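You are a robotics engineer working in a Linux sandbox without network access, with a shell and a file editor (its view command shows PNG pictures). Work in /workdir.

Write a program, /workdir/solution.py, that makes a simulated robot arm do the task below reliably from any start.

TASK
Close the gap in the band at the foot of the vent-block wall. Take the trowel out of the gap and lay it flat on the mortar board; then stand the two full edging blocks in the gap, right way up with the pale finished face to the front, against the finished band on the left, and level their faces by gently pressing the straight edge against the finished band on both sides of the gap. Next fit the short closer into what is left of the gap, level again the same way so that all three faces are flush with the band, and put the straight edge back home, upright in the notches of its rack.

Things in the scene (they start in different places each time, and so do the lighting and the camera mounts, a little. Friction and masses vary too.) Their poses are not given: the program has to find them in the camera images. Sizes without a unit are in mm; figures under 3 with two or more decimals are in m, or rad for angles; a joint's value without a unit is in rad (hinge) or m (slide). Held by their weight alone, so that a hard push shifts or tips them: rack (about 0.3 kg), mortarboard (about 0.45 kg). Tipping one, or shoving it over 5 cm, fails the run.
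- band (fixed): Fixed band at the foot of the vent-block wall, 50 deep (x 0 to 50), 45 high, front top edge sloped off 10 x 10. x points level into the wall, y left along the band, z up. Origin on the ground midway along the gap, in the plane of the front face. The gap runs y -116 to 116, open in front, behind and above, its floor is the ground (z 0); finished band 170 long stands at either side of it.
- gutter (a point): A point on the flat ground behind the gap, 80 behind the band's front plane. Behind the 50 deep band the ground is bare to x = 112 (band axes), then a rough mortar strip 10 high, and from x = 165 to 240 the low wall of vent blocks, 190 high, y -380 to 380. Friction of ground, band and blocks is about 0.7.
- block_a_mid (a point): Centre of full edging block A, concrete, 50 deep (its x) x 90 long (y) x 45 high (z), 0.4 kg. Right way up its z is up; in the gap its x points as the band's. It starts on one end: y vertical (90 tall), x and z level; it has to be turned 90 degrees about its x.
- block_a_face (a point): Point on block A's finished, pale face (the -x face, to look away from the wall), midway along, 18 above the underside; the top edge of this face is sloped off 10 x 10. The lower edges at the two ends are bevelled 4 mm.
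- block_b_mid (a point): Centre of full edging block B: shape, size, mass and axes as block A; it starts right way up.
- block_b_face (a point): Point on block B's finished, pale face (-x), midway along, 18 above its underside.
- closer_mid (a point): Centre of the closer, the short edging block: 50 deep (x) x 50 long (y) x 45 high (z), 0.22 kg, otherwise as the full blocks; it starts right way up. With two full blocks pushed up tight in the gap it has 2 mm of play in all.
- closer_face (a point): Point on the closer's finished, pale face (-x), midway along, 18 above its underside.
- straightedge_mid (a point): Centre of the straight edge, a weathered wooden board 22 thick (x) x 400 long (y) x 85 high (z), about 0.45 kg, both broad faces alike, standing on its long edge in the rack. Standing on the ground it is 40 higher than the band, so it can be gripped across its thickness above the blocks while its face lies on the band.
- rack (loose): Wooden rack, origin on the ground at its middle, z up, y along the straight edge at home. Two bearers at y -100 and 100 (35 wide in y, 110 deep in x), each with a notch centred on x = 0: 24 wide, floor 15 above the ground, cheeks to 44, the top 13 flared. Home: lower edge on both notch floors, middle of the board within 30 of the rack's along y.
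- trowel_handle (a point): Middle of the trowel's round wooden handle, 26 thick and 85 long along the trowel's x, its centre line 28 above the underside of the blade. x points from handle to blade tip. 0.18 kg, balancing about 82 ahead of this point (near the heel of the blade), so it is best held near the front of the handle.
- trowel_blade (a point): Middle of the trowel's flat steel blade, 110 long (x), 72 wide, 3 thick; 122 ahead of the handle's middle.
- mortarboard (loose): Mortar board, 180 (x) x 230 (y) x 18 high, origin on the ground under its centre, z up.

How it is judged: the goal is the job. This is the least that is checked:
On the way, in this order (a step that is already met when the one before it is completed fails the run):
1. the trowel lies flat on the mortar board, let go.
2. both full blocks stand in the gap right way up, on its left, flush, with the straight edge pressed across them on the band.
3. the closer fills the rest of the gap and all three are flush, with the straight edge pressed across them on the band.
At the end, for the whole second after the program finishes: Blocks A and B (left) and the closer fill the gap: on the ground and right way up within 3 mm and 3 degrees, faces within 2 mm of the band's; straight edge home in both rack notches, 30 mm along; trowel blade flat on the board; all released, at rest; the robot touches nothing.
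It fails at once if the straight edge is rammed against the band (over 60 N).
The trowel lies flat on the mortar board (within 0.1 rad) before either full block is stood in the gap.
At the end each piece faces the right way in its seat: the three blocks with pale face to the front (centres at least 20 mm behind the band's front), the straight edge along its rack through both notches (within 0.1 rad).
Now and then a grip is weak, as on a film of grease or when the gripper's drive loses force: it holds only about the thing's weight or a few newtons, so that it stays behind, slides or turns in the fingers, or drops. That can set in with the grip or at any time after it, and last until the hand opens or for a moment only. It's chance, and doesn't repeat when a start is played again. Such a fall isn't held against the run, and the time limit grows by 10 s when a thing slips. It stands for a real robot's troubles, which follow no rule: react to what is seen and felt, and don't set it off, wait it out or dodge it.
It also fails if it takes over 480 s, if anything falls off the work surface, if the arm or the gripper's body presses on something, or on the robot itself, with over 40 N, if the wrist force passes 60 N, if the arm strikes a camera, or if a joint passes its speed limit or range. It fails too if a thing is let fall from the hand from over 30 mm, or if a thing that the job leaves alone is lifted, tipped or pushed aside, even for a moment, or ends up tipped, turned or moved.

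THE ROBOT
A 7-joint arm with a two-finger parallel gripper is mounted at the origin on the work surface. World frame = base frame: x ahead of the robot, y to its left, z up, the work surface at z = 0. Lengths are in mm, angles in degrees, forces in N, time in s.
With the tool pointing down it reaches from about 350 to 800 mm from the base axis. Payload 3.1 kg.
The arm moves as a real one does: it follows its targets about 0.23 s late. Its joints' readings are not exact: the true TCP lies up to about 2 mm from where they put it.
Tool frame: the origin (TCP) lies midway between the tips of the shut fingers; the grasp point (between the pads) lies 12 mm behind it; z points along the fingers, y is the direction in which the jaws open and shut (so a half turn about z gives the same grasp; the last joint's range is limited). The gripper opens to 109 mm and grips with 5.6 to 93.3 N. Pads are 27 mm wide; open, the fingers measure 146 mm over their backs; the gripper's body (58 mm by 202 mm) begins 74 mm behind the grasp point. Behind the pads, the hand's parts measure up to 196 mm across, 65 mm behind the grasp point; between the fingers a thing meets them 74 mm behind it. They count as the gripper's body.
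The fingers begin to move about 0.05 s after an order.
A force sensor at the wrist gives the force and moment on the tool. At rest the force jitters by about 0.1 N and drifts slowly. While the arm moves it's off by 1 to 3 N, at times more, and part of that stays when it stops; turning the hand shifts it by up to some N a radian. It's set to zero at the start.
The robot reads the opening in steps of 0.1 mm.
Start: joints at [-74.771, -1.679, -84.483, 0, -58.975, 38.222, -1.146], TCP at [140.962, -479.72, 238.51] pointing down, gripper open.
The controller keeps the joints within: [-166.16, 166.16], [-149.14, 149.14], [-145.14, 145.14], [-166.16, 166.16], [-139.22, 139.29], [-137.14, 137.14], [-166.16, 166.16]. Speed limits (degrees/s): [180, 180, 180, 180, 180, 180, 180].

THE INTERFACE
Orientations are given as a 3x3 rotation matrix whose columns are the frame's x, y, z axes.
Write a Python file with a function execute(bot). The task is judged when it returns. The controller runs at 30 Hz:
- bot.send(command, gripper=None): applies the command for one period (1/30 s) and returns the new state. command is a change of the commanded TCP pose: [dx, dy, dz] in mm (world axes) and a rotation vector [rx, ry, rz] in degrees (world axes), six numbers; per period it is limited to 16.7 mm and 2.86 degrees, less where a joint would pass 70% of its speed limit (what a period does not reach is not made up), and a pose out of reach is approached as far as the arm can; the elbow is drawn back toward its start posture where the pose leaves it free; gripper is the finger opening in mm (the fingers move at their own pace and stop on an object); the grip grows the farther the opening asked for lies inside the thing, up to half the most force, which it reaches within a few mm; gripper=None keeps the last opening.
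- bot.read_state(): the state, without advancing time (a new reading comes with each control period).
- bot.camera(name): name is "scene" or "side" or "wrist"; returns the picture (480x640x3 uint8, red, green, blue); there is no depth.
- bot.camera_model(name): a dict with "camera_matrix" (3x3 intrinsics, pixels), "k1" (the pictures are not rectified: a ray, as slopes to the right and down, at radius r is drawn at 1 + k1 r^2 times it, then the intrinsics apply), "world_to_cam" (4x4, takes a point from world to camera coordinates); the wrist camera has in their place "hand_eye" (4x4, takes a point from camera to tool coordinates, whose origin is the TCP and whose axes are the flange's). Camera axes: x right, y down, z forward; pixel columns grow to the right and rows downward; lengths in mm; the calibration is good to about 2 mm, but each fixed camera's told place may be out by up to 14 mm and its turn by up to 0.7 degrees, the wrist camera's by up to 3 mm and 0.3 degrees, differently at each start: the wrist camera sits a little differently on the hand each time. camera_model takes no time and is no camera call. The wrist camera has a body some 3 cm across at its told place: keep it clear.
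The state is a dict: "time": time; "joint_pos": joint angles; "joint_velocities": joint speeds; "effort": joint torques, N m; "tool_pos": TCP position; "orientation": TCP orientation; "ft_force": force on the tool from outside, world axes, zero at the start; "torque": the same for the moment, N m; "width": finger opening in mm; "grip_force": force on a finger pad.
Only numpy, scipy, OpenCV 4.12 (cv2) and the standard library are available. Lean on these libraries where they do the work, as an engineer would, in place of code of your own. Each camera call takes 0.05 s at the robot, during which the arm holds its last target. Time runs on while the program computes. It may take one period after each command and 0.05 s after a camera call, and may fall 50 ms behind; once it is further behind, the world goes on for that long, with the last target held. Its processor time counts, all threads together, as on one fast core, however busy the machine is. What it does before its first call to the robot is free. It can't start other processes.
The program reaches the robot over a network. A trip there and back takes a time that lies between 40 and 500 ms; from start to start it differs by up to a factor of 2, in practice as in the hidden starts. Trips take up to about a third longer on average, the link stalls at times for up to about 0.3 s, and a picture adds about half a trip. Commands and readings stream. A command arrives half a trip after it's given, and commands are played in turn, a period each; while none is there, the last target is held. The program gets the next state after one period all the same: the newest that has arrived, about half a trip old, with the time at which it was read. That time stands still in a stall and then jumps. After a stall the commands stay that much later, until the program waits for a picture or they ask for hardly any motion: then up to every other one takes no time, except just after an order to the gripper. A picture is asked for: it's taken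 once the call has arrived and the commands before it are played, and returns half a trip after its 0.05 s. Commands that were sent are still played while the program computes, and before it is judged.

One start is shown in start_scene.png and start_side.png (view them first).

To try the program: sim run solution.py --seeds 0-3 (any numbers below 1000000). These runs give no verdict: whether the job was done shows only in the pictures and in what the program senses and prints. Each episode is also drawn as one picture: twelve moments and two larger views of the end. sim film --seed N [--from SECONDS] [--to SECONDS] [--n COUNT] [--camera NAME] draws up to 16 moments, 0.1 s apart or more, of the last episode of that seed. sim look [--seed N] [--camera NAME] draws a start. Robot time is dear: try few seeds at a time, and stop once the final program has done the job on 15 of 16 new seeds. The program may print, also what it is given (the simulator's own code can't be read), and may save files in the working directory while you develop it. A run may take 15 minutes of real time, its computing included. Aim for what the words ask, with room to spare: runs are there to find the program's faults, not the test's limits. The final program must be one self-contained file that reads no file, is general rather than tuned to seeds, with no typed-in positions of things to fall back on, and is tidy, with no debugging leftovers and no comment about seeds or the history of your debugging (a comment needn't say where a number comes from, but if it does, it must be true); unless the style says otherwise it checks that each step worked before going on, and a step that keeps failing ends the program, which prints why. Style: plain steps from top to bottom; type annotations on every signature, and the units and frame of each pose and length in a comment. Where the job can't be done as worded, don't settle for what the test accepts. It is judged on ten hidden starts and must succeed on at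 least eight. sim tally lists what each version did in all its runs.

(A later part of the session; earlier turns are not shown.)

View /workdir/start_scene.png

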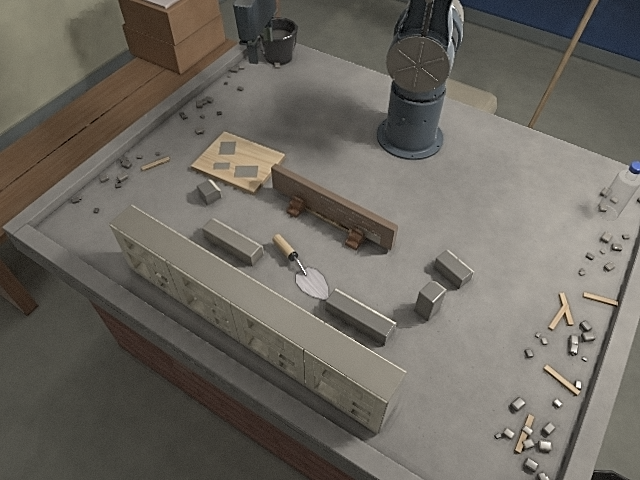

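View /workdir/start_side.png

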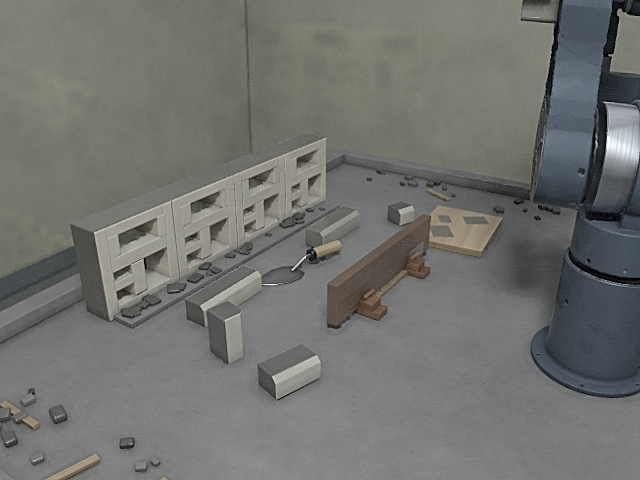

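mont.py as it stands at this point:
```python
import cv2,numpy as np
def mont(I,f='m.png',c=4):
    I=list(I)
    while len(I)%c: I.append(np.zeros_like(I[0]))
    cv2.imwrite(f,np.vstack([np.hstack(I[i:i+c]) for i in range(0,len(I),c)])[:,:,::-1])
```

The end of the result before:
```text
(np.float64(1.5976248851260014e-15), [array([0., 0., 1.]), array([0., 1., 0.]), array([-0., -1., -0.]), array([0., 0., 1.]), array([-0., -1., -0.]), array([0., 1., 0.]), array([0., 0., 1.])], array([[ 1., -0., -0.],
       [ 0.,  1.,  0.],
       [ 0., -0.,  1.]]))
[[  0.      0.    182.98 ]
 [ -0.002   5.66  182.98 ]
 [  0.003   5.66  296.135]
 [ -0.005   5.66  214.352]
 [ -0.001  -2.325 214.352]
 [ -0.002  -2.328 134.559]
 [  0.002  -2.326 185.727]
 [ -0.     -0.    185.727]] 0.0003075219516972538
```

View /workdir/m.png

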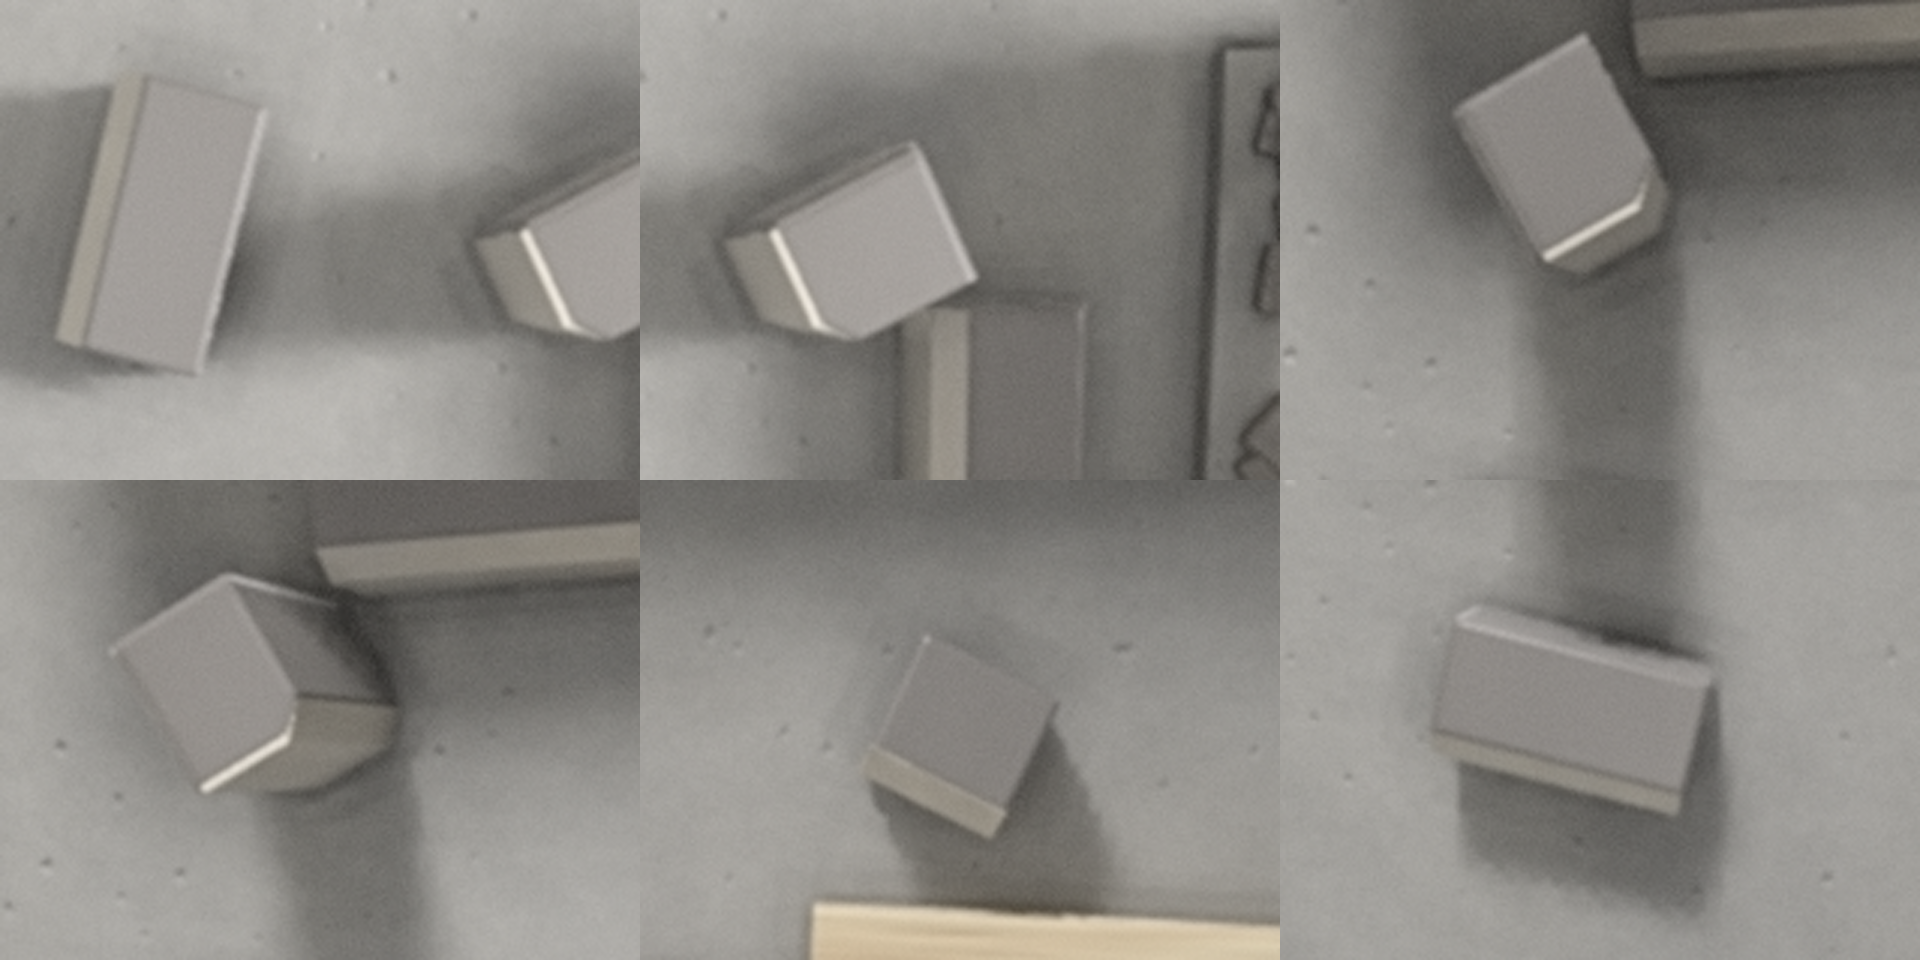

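```bash
cd /workdir; cat > p2.py <<'E'
import numpy as np, pickle, cv2, time
from scipy.spatial.transform import Rotation as Rot
np.set_printoptions(precision=2,suppress=True,linewidth=150)
def down(yaw,tilt=0):
    return Rot.from_euler('z',yaw,degrees=True).as_matrix()@np.diag([1.,-1,-1])@Rot.from_euler('y',tilt,degrees=True).as_matrix()
def execute(bot):
    s=bot.read_state()
    M={n:bot.camera_model(n) for n in ("scene","side","wrist")}
    log=[];shots=[]
    C=[s['tool_pos'].copy(),s['orientation'].copy()]
    def send(d,g=None):
        s=bot.send(d,g); log.append((C[0].copy(),C[1].copy(),s)); return s
    def move(p,R,w=22,g=None):
        p=np.array(p,float);dp=p-C[0];rv=Rot.from_matrix(R@C[1].T).as_rotvec(degrees=True)
        n=int(max(np.linalg.norm(dp)/300,np.linalg.norm(rv)/75,0.4)*30*1.5)
        u=np.linspace(0,1,n+1);u=u*u*(3-2*u)
        for k in np.diff(u):
            C[0]=C[0]+dp*k;C[1]=Rot.from_rotvec(rv*k,degrees=True).as_matrix()@C[1]
            send(np.r_[dp*k,rv*k],g)
        for i in range(w): s=send(np.zeros(6))
        while np.abs(s['joint_velocities']).max()>.3 and w: s=send(np.zeros(6))
        return s
    def shot():
        im=bot.camera('wrist');s=send(np.zeros(6));shots.append(('wrist',im,s))
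    for n in('scene','side'): shots.append((n,bot.camera(n),s))
    s=move((300,-450,300),down(90),35);C[:]=s['tool_pos'].copy(),s['orientation'].copy()
    for y in(-375,-225,-75,75,225,375): move((460,y,300),down(90));shot()
    move((520,375,300),down(180),0)
    for y in(375,225,75,-75,-225,-375): move((580,y,300),down(270));shot()
    if int(M['scene']['world_to_cam'][0,3])==303:
        move((400,-100,300),down(180),0);move((300,300,300),down(225),0,0)
        move((300,300,8),down(225),40)
        for i in range(900):
            C[0]=C[0]+[0,0,-1/30];s=send([0,0,-1/30,0,0,0])
            if i==0:f0=s['ft_force']
            if i%6==0:print(s['time'],C[0],s['tool_pos'],s['ft_force']-f0,s['torque'])
            if s['ft_force'][2]-f0[2]>15:break
        for i in range(60):
            s=send(np.zeros(6))
            if i%6==0:print(s['time'],C[0],s['tool_pos'],s['ft_force']-f0)
        move((300,300,50),down(225))
    pickle.dump((M,log,shots),open(f'd/v_{M["scene"]["world_to_cam"][0,3]:.2f}.pk','wb'))
    print(f'd/v_{M["scene"]["world_to_cam"][0,3]:.2f}.pk')
E
time sim run p2.py --seeds 0-5
```

```text
seed 0: stopped at 18.79 s: the program stopped with an error, or used up its computing time (18.79 s)
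  peaks (forces smoothed over 0.04 s; joint_speed as a share of its limit): {'wrist_N': 2.13, 'joint_speed': 0.41}
  printed:
    Traceback (most recent call last):
      File "/workdir/p2.py", line 28, in execute
        move((520,375,300),down(180),0)
        ~~~~^^^^^^^^^^^^^^^^^^^^^^^^^^^
      File "/workdir/p2.py", line 21, in move
        while np.abs(s['joint_velocities']).max()>.3 and w: s=send(np.zeros(6))
                     ^
    UnboundLocalError: cannot access local variable 's' where it is not associated with a value
seed 1: stopped at 19.03 s: the program stopped with an error, or used up its computing time (19.03 s)
  peaks (forces smoothed over 0.04 s; joint_speed as a share of its limit): {'wrist_N': 2.14, 'joint_speed': 0.42}
  printed:
    Traceback (most recent call last):
      File "/workdir/p2.py", line 28, in execute
        move((520,375,300),down(180),0)
        ~~~~^^^^^^^^^^^^^^^^^^^^^^^^^^^
      File "/workdir/p2.py", line 21, in move
        while np.abs(s['joint_velocities']).max()>.3 and w: s=send(np.zeros(6))
                     ^
    UnboundLocalError: cannot access local variable 's' where it is not associated with a value
seed 2: stopped at 21.15 s: the program stopped with an error, or used up its computing time (21.15 s)
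  peaks (forces smoothed over 0.04 s; joint_speed as a share of its limit): {'wrist_N': 2.09, 'joint_speed': 0.42}
  printed:
    Traceback (most recent call last):
      File "/workdir/p2.py", line 28, in execute
        move((520,375,300),down(180),0)
        ~~~~^^^^^^^^^^^^^^^^^^^^^^^^^^^
      File "/workdir/p2.py", line 21, in move
        while np.abs(s['joint_velocities']).max()>.3 and w: s=send(np.zeros(6))
                     ^
    UnboundLocalError: cannot access local variable 's' where it is not associated with a value
seed 3: stopped at 20.75 s: the program stopped with an error, or used up its computing time (20.75 s, 0.13 s of it while the program computed)
  peaks (forces smoothed over 0.04 s; joint_speed as a share of its limit): {'wrist_N': 2.33, 'joint_speed': 0.42}
  printed:
    Traceback (most recent call last):
      File "/workdir/p2.py", line 28, in execute
        move((520,375,300),down(180),0)
        ~~~~^^^^^^^^^^^^^^^^^^^^^^^^^^^
      File "/workdir/p2.py", line 21, in move
        while np.abs(s['joint_velocities']).max()>.3 and w: s=send(np.zeros(6))
                     ^
    UnboundLocalError: cannot access local variable 's' where it is not associated with a value
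seed 4: stopped at 20.26 s: the program stopped with an error, or used up its computing time (20.26 s)
  peaks (forces smoothed over 0.04 s; joint_speed as a share of its limit): {'wrist_N': 2.42, 'joint_speed': 0.42}
  printed:
    Traceback (most recent call last):
      File "/workdir/p2.py", line 28, in execute
        move((520,375,300),down(180),0)
        ~~~~^^^^^^^^^^^^^^^^^^^^^^^^^^^
      File "/workdir/p2.py", line 21, in move
        while np.abs(s['joint_velocities']).max()>.3 and w: s=send(np.zeros(6))
                     ^
    UnboundLocalError: cannot access local variable 's' where it is not associated with a value
seed 5: stopped at 20.50 s: the program stopped with an error, or used up its computing time (20.5 s)
  peaks (forces smoothed over 0.04 s; joint_speed as a share of its limit): {'wrist_N': 2.11, 'joint_speed': 0.42}
  printed:
    Traceback (most recent call last):
      File "/workdir/p2.py", line 28, in execute
        move((520,375,300),down(180),0)
        ~~~~^^^^^^^^^^^^^^^^^^^^^^^^^^^
      File "/workdir/p2.py", line 21, in move
        while np.abs(s['joint_velocities']).max()>.3 and w: s=send(np.zeros(6))
                     ^
    UnboundLocalError: cannot access local variable 's' where it is not associated with a value
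seed 0 drawn, picture: /workdir/pics/film_9_0.png
seed 1 drawn, picture: /workdir/pics/film_9_1.png
seed 2 drawn, picture: /workdir/pics/film_9_2.png
seed 3 drawn, picture: /workdir/pics/film_9_3.png
seed 4 drawn, picture: /workdir/pics/film_9_4.png
seed 5 drawn, picture: /workdir/pics/film_9_5.png
6 run

real	1m30.963s
user	0m0.058s
sys	0m0.036s
```

```bash
cd /workdir; sed -i 's/while np.abs(s\[.joint_velocities.\]).max()>.3 and w: s=send(np.zeros(6))/s=bot.read_state()\n        while w and np.abs(s["joint_velocities"]).max()>.3: s=send(np.zeros(6))/' p2.py; time sim run p2.py --seeds 0
```

```text
seed 0: ran (58.47 s, 0.33 s of it while the program computed)
  peaks (forces smoothed over 0.04 s; joint_speed as a share of its limit): {'wrist_N': 20.62, 'joint_speed': 0.48}
  printed:
    42.5917 [300.   300.     7.97] [300.42 299.96   8.19] [0. 0. 0.] [-0.04  0.1  -0.04]
    42.7667 [300.   300.     7.77] [300.41 299.96   8.15] [-0.   -0.01  0.04] [-0.04  0.1  -0.04]
    43.0 [300.   300.     7.57] [300.34 300.05   8.14] [-0.02 -0.17  0.1 ] [-0.06  0.12 -0.03]
    43.1333 [300.   300.     7.37] [300.33 300.04   8.07] [-0.08 -0.1   0.03] [-0.05  0.1  -0.03]
    43.3833 [300.   300.     7.17] [300.19 299.92   7.79] [-0.06  0.21 -0.21] [-0.04  0.11 -0.02]
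    43.5917 [300.   300.     6.97] [300.13 299.87   7.6 ] [-0.13  0.08 -0.18] [-0.04  0.1  -0.05]
    43.8 [300.   300.     6.77] [300.23 299.97   7.41] [-0.22  0.1   0.1 ] [-0.04  0.09 -0.04]
    44.0 [300.   300.     6.57] [300.23 299.97   7.21] [-0.12 -0.05 -0.02] [-0.05  0.09 -0.03]
    44.1667 [300.   300.     6.37] [300.25 299.99   7.06] [0.06 0.07 0.04] [-0.03  0.11 -0.04]
    44.3917 [300.   300.     6.17] [300.27 299.99   6.84] [-0.16 -0.02 -0.16] [-0.06  0.1  -0.05]
    44.6 [300.   300.     5.97] [300.25 299.99   6.61] [-0.11 -0.05 -0.11] [-0.04  0.1  -0.04]
    44.7583 [300.   300.     5.77] [300.24 299.98   6.44] [-0.2  -0.03 -0.1 ] [-0.04  0.1  -0.05]
    45.0083 [300.   300.     5.57] [300.26 299.98   6.2 ] [-0.11 -0.12  0.02] [-0.03  0.1  -0.03]
    45.2 [300.   300.     5.37] [300.26 299.99   6.04] [-0.08 -0.21 -0.03] [-0.04  0.1  -0.04]
    45.3833 [300.   300.     5.17] [300.26 299.99   5.85] [-0.09 -0.11 -0.06] [-0.04  0.09 -0.04]
    45.5583 [300.   300.     4.97] [300.25 299.98   5.65] [-0.22 -0.23 -0.05] [-0.04  0.1  -0.04]
    45.7917 [300.   300.     4.77] [300.27 299.99   5.43] [-0.2  -0.06  0.01] [-0.06  0.1  -0.03]
    45.9667 [300.   300.     4.57] [300.25 299.98   5.27] [-0.14 -0.11  0.01] [-0.05  0.09 -0.03]
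    46.1833 [300.   300.     4.37] [300.25 299.98   5.02] [-0.15 -0.04 -0.12] [-0.05  0.1  -0.04]
    46.3917 [300.   300.     4.17] [300.25 299.98   4.8 ] [-0.23  0.03  0.02] [-0.04  0.1  -0.04]
    46.6 [300.   300.     3.97] [300.25 299.98   4.61] [-0.14 -0.22  0.09] [-0.04  0.1  -0.04]
    46.8083 [300.   300.     3.77] [300.26 299.97   4.4 ] [-0.24 -0.02  0.1 ] [-0.05  0.09 -0.04]
    46.9667 [300.   300.     3.57] [300.25 299.98   4.25] [-0.17  0.03 -0.03] [-0.04  0.1  -0.03]
    47.175 [300.   300.     3.37] [300.27 299.99   4.08] [-0.1  -0.05  0.08] [-0.04  0.11 -0.04]
    47.4 [300.   300.     3.17] [300.24 299.97   3.81] [-0.14  0.09  0.14] [-0.05  0.1  -0.03]
    47.5917 [300.   300.     2.97] [300.26 299.99   3.62] [-0.16 -0.1   0.17] [-0.04  0.09 -0.03]
    47.7333 [300.   300.     2.77] [300.26 299.98   3.48] [-0.23 -0.04 -0.02] [-0.05  0.09 -0.02]
    48.0083 [300.   300.     2.57] [300.25 299.98   3.22] [-0.23  0.07 -0.03] [-0.06  0.1  -0.03]
    48.1917 [300.   300.     2.37] [300.25 299.99   3.04] [ 0.   -0.05 -0.1 ] [-0.04  0.1  -0.04]
    48.3333 [300.   300.     2.17] [300.24 299.98   2.88] [-0.03 -0.14  0.21] [-0.05  0.09 -0.04]
    48.5833 [300.   300.     1.97] [300.25 299.98   2.62] [-0.1   0.02  0.17] [-0.05  0.1  -0.04]
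    48.775 [300.   300.     1.77] [300.25 299.98   2.44] [-0.09 -0.07 -0.12] [-0.04  0.1  -0.03]
    48.9917 [300.   300.     1.57] [300.25 299.99   2.22] [-0.03 -0.14  0.12] [-0.04  0.1  -0.04]
    49.175 [300.   300.     1.37] [300.24 299.98   2.02] [-0.15  0.15  0.08] [-0.05  0.11 -0.04]
    49.4 [300.   300.     1.17] [300.26 299.98   1.82] [-0.16 -0.11  0.12] [-0.05  0.1  -0.02]
    49.5917 [300.   300.     0.97] [300.25 299.97   1.61] [-0.1   0.21  0.21] [-0.04  0.09 -0.04]
    49.7917 [300.   300.     0.77] [300.26 299.98   1.41] [-0.14  0.16  0.09] [-0.03  0.09 -0.03]
    49.975 [300.   300.     0.57] [300.25 299.97   1.23] [-0.09 -0.16  0.09] [-0.05  0.1  -0.02]
    50.1417 [300.   300.     0.37] [300.26 299.98   1.06] [-0.08  0.02  0.12] [-0.05  0.11 -0.05]
    50.3917 [300.   300.     0.17] [300.26 299.98   0.83] [ 0.02 -0.02 -0.01] [-0.04  0.1  -0.04]
    50.5917 [300.   300.    -0.03] [300.26 299.98   0.62] [-0.13 -0.02  0.13] [-0.04  0.09 -0.04]
    50.7333 [300.   300.    -0.23] [300.25 299.99   0.48] [-0.15  0.05  0.18] [-0.04  0.09 -0.04]
    51.0 [300.   300.    -0.43] [300.25 299.98   0.21] [-0.03 -0.03  0.16] [-0.02  0.09 -0.03]
    51.1583 [300.   300.    -0.63] [300.26 299.99   0.11] [-0.09  0.01  0.03] [-0.05  0.1  -0.04]
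    51.3833 [300.   300.    -0.83] [300.26 299.98  -0.16] [-0.14 -0.04 -0.04] [-0.06  0.1  -0.03]
    51.6 [300.   300.    -1.03] [300.26 299.99  -0.39] [-0.02  0.07 -0.09] [-0.05  0.08 -0.04]
    51.7917 [300.   300.    -1.23] [300.26 299.98  -0.59] [ 0.03 -0.1   0.01] [-0.05  0.1  -0.03]
    51.9333 [300.   300.    -1.43] [300.26 299.98  -0.72] [-0.15 -0.06  1.07] [-0.07  0.08 -0.05]
    52.175 [300.   300.    -1.63] [300.28 300.    -0.73] [-0.48 -0.38  2.79] [-0.14  0.17 -0.04]
    52.4 [300.   300.    -1.83] [300.28 299.99  -0.75] [-1.21 -0.91  7.11] [-0.31  0.3  -0.05]
    52.6 [300.   300.    -2.03] [300.28 299.99  -0.76] [-1.59 -1.22  8.79] [-0.37  0.38 -0.06]
    52.7917 [300.   300.    -2.23] [300.29 300.01  -0.75] [-1.72 -1.4  10.77] [-0.43  0.44 -0.06]
    52.9833 [300.   300.    -2.43] [300.29 300.01  -0.76] [-2.1  -1.87 12.48] [-0.48  0.5  -0.05]
    53.1667 [300.   300.    -2.63] [300.29 300.01  -0.76] [-2.38 -2.03 14.41] [-0.56  0.56 -0.05]
    53.3417 [300.   300.    -2.73] [300.29 300.    -0.77] [-2.65 -2.22 16.04]
    53.5333 [300.   300.    -2.73] [300.29 300.    -0.78] [-3.01 -2.59 17.85]
    53.7333 [300.   300.    -2.73] [300.28 299.99  -0.79] [-3.18 -2.82 19.66]
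    53.9 [300.   300.    -2.73] [300.29 300.    -0.78] [-3.36 -2.94 20.37]
    54.125 [300.   300.    -2.73] [300.28 299.99  -0.8 ] [-3.42 -2.91 20.43]
    54.3167 [300.   300.    -2.73] [300.3  300.    -0.78] [-3.35 -2.86 20.49]
    54.525 [300.   300.    -2.73] [300.29 299.99  -0.79] [-3.42 -2.92 20.47]
    54.725 [300.   300.    -2.73] [300.28 300.    -0.78] [-3.38 -2.83 20.45]
    54.9 [300.   300.    -2.73] [300.29 300.    -0.79] [-3.32 -2.77 20.45]
    55.1083 [300.   300.    -2.73] [300.28 300.    -0.79] [-3.38 -2.94 20.5 ]
    d/v_303.57.pk
seed 0 drawn, picture: /workdir/pics/film_10_0.png
1 run

real	1m17.013s
user	0m0.033s
sys	0m0.073s
```

```bash
cd /workdir; sim run p2.py --seeds 1-5 | grep -v picture; python3 -c "
import pickle;from mont import *
M,log,sh=pickle.load(open('d/v_303.57.pk','rb'))
mont([s[1] for s in sh[2:]],c=3)"
```

View /workdir/m.png

```text
seed 1: ran (36.34 s)
  peaks (forces smoothed over 0.04 s; joint_speed as a share of its limit): {'wrist_N': 2.21, 'joint_speed': 0.42}
  printed:
    d/v_294.20.pk
seed 2: ran (41.88 s, 0.14 s of it while the program computed)
  peaks (forces smoothed over 0.04 s; joint_speed as a share of its limit): {'wrist_N': 2.09, 'joint_speed': 0.43}
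  printed:
    d/v_319.79.pk
seed 3: ran (40.13 s)
  peaks (forces smoothed over 0.04 s; joint_speed as a share of its limit): {'wrist_N': 2.08, 'joint_speed': 0.42}
  printed:
    d/v_331.68.pk
seed 4: ran (39.94 s)
  peaks (forces smoothed over 0.04 s; joint_speed as a share of its limit): {'wrist_N': 2.42, 'joint_speed': 0.43}
  printed:
    d/v_281.38.pk
seed 5: ran (38.66 s)
  peaks (forces smoothed over 0.04 s; joint_speed as a share of its limit): {'wrist_N': 2.13, 'joint_speed': 0.43}
  printed:
    d/v_350.57.pk
5 run
```

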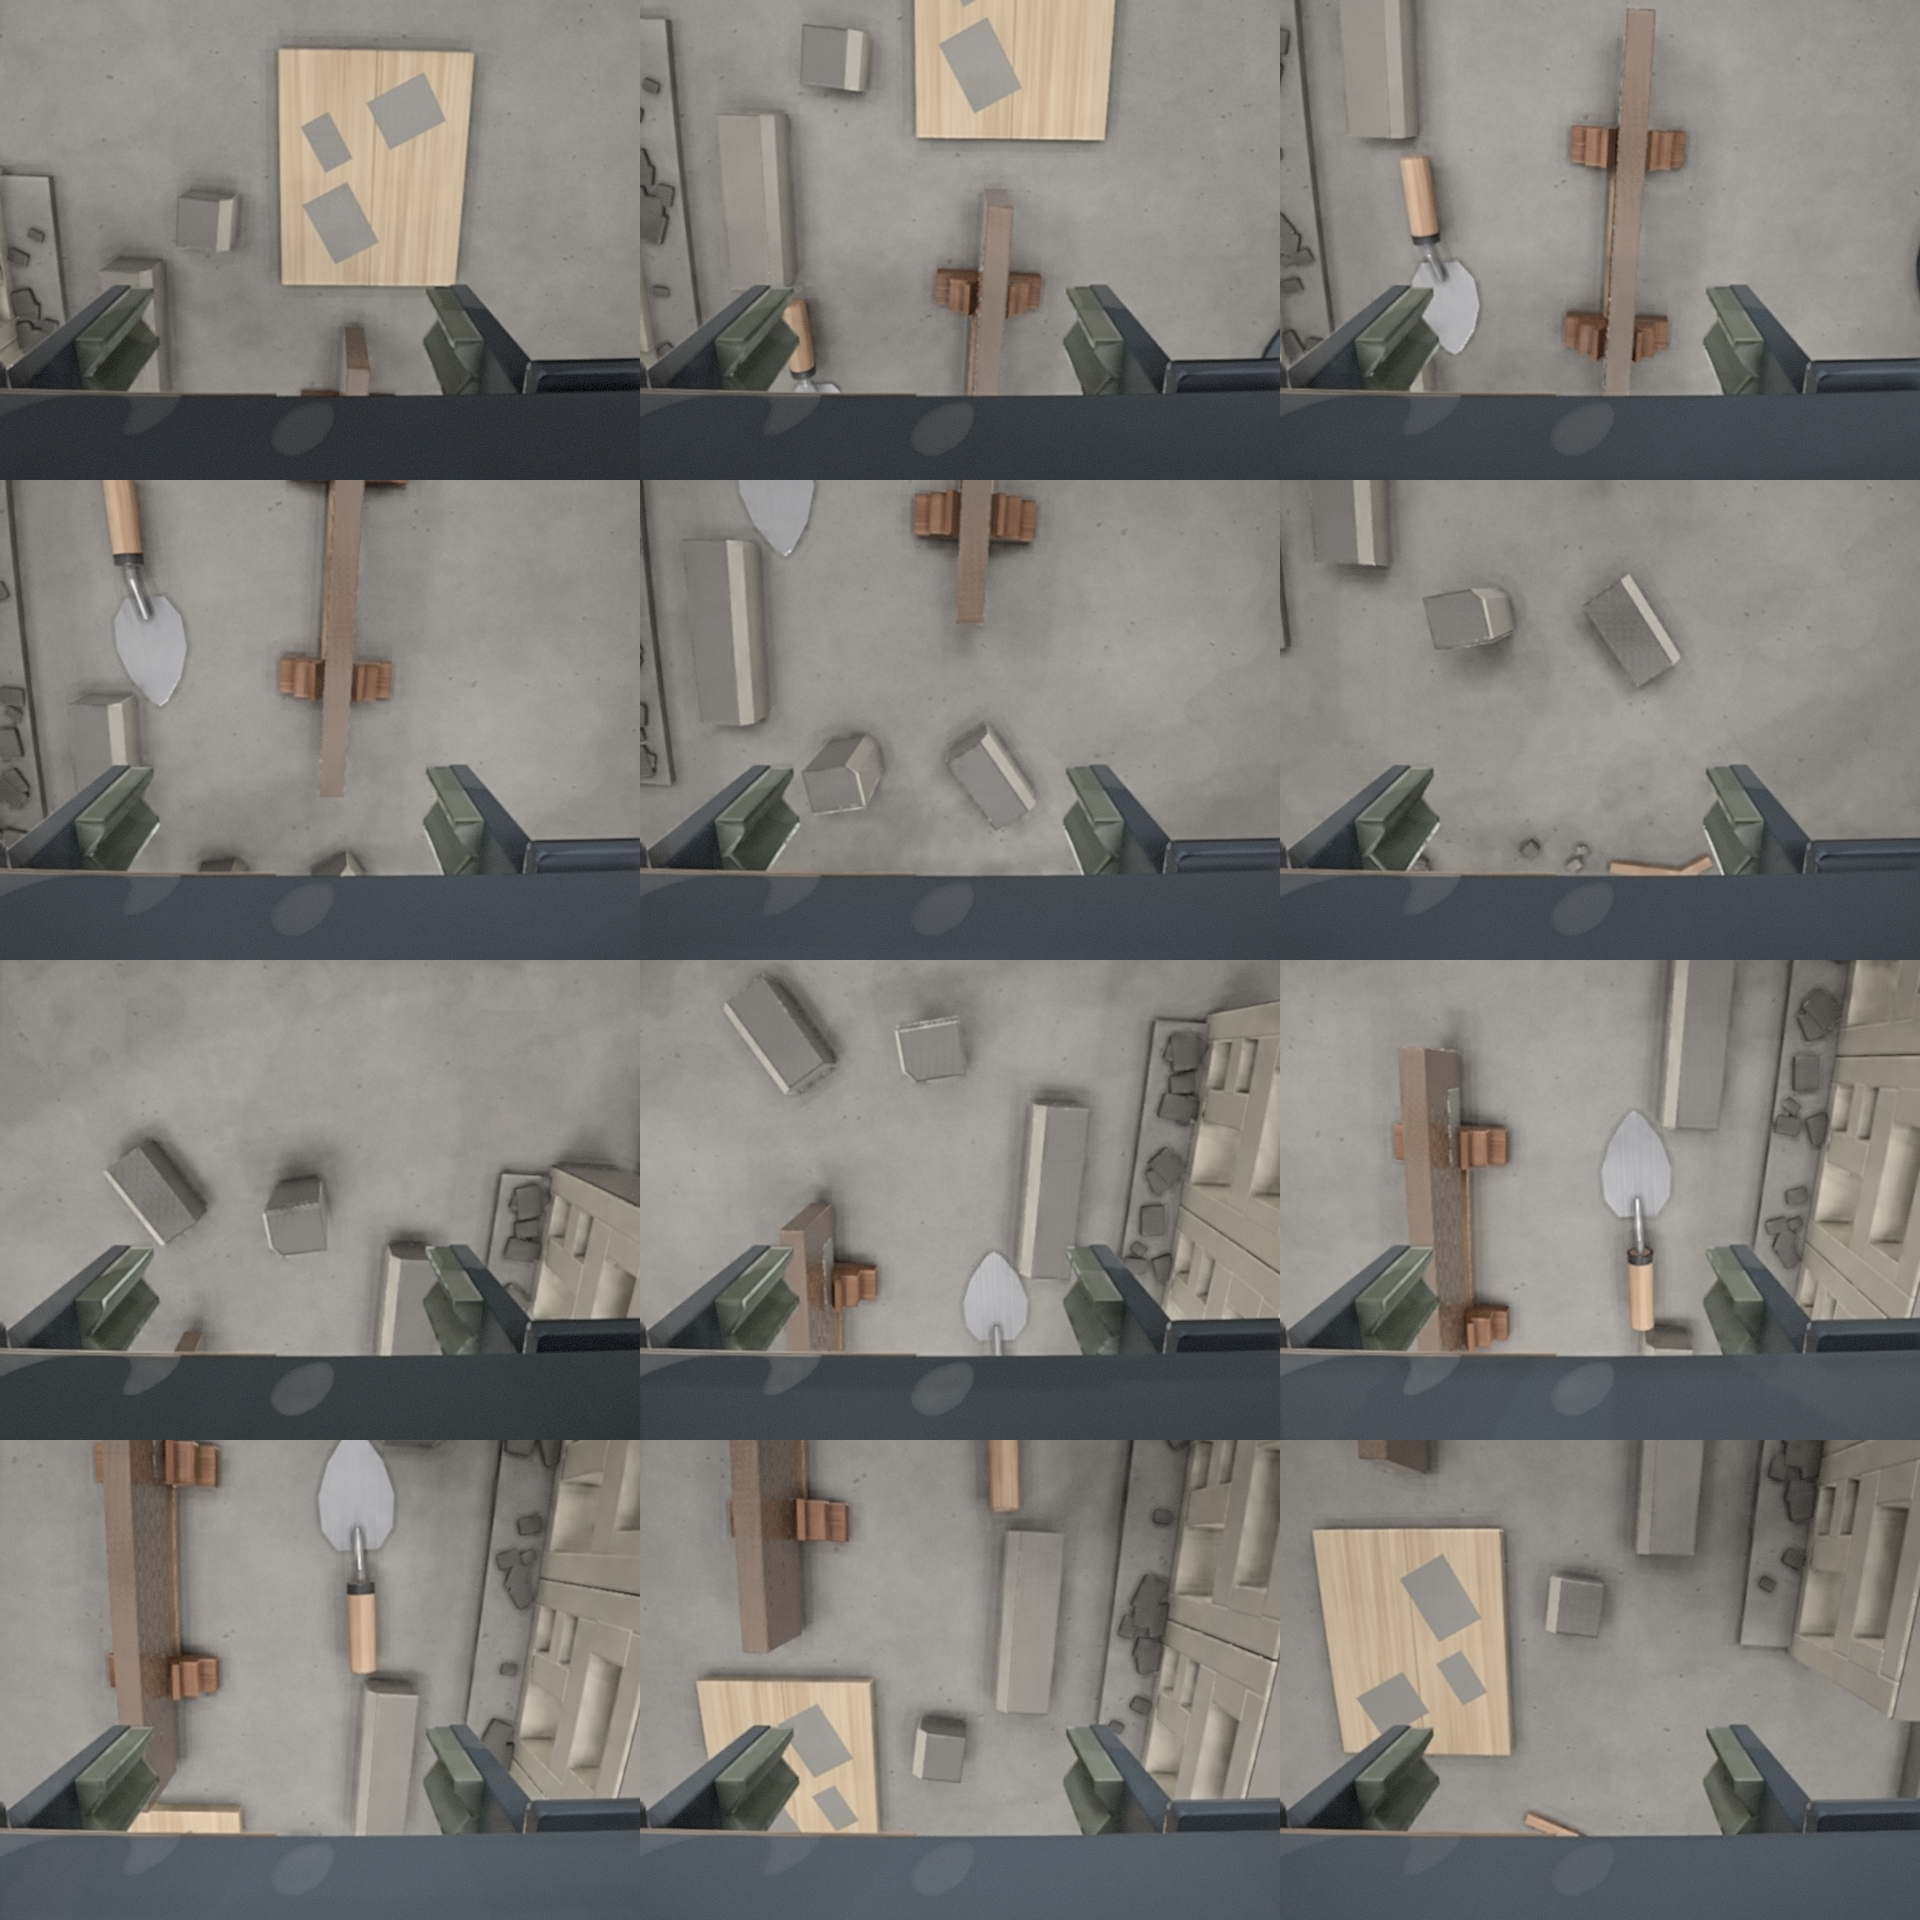

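```bash
cd /workdir; cat > o.py <<'E'
import pickle,glob,cv2,numpy as np,warnings;from mont import *
warnings.simplefilter('ignore')
def ortho(M,sh,z,xr,yr,res):
    m=M['wrist'];K=m['camera_matrix'];out=[]
    Y,X=np.meshgrid(np.arange(*yr,res),np.arange(*xr,res))
    for n,im,s in sh:
        if n!='wrist':continue
        T=np.eye(4);T[:3,:3]=s['orientation'];T[:3,3]=s['tool_pos'];W=np.linalg.inv(T@m['hand_eye'])
        c=np.stack([X,Y,0*X+z],-1)@W[:3,:3].T+W[:3,3];a=c[...,:2]/c[...,2:];r=(a*a).sum(-1,keepdims=True);uv=(a*(1+m['k1']*r)*K[0,0]+K[:2,2]).astype('f4')
        o=cv2.remap(im,uv,None,cv2.INTER_LINEAR).astype('f4');o[(r[...,0]>1)|(uv[...,0]<1)|(uv[...,0]>638)|(uv[...,1]<1)|(uv[...,1]>280)]=np.nan;out.append(o)
    return np.nan_to_num(np.nanmean(out,0)).astype('u1')
if __name__=='__main__':
    I=[]
    for f in sorted(glob.glob('d/v_*')):
        M,log,sh=pickle.load(open(f,'rb'));I.append(ortho(M,sh,45,(250,850),(-500,500),1.05))
    mont(I,c=2)
    M,log,sh=pickle.load(open('d/v_303.57.pk','rb'))
    mont([ortho(M,sh,z,(380,680),(-150,150),1/3) for z in(3,28)],'m2.png',2)
E
python3 o.py
```

View /workdir/m.png

View /workdir/m2.png

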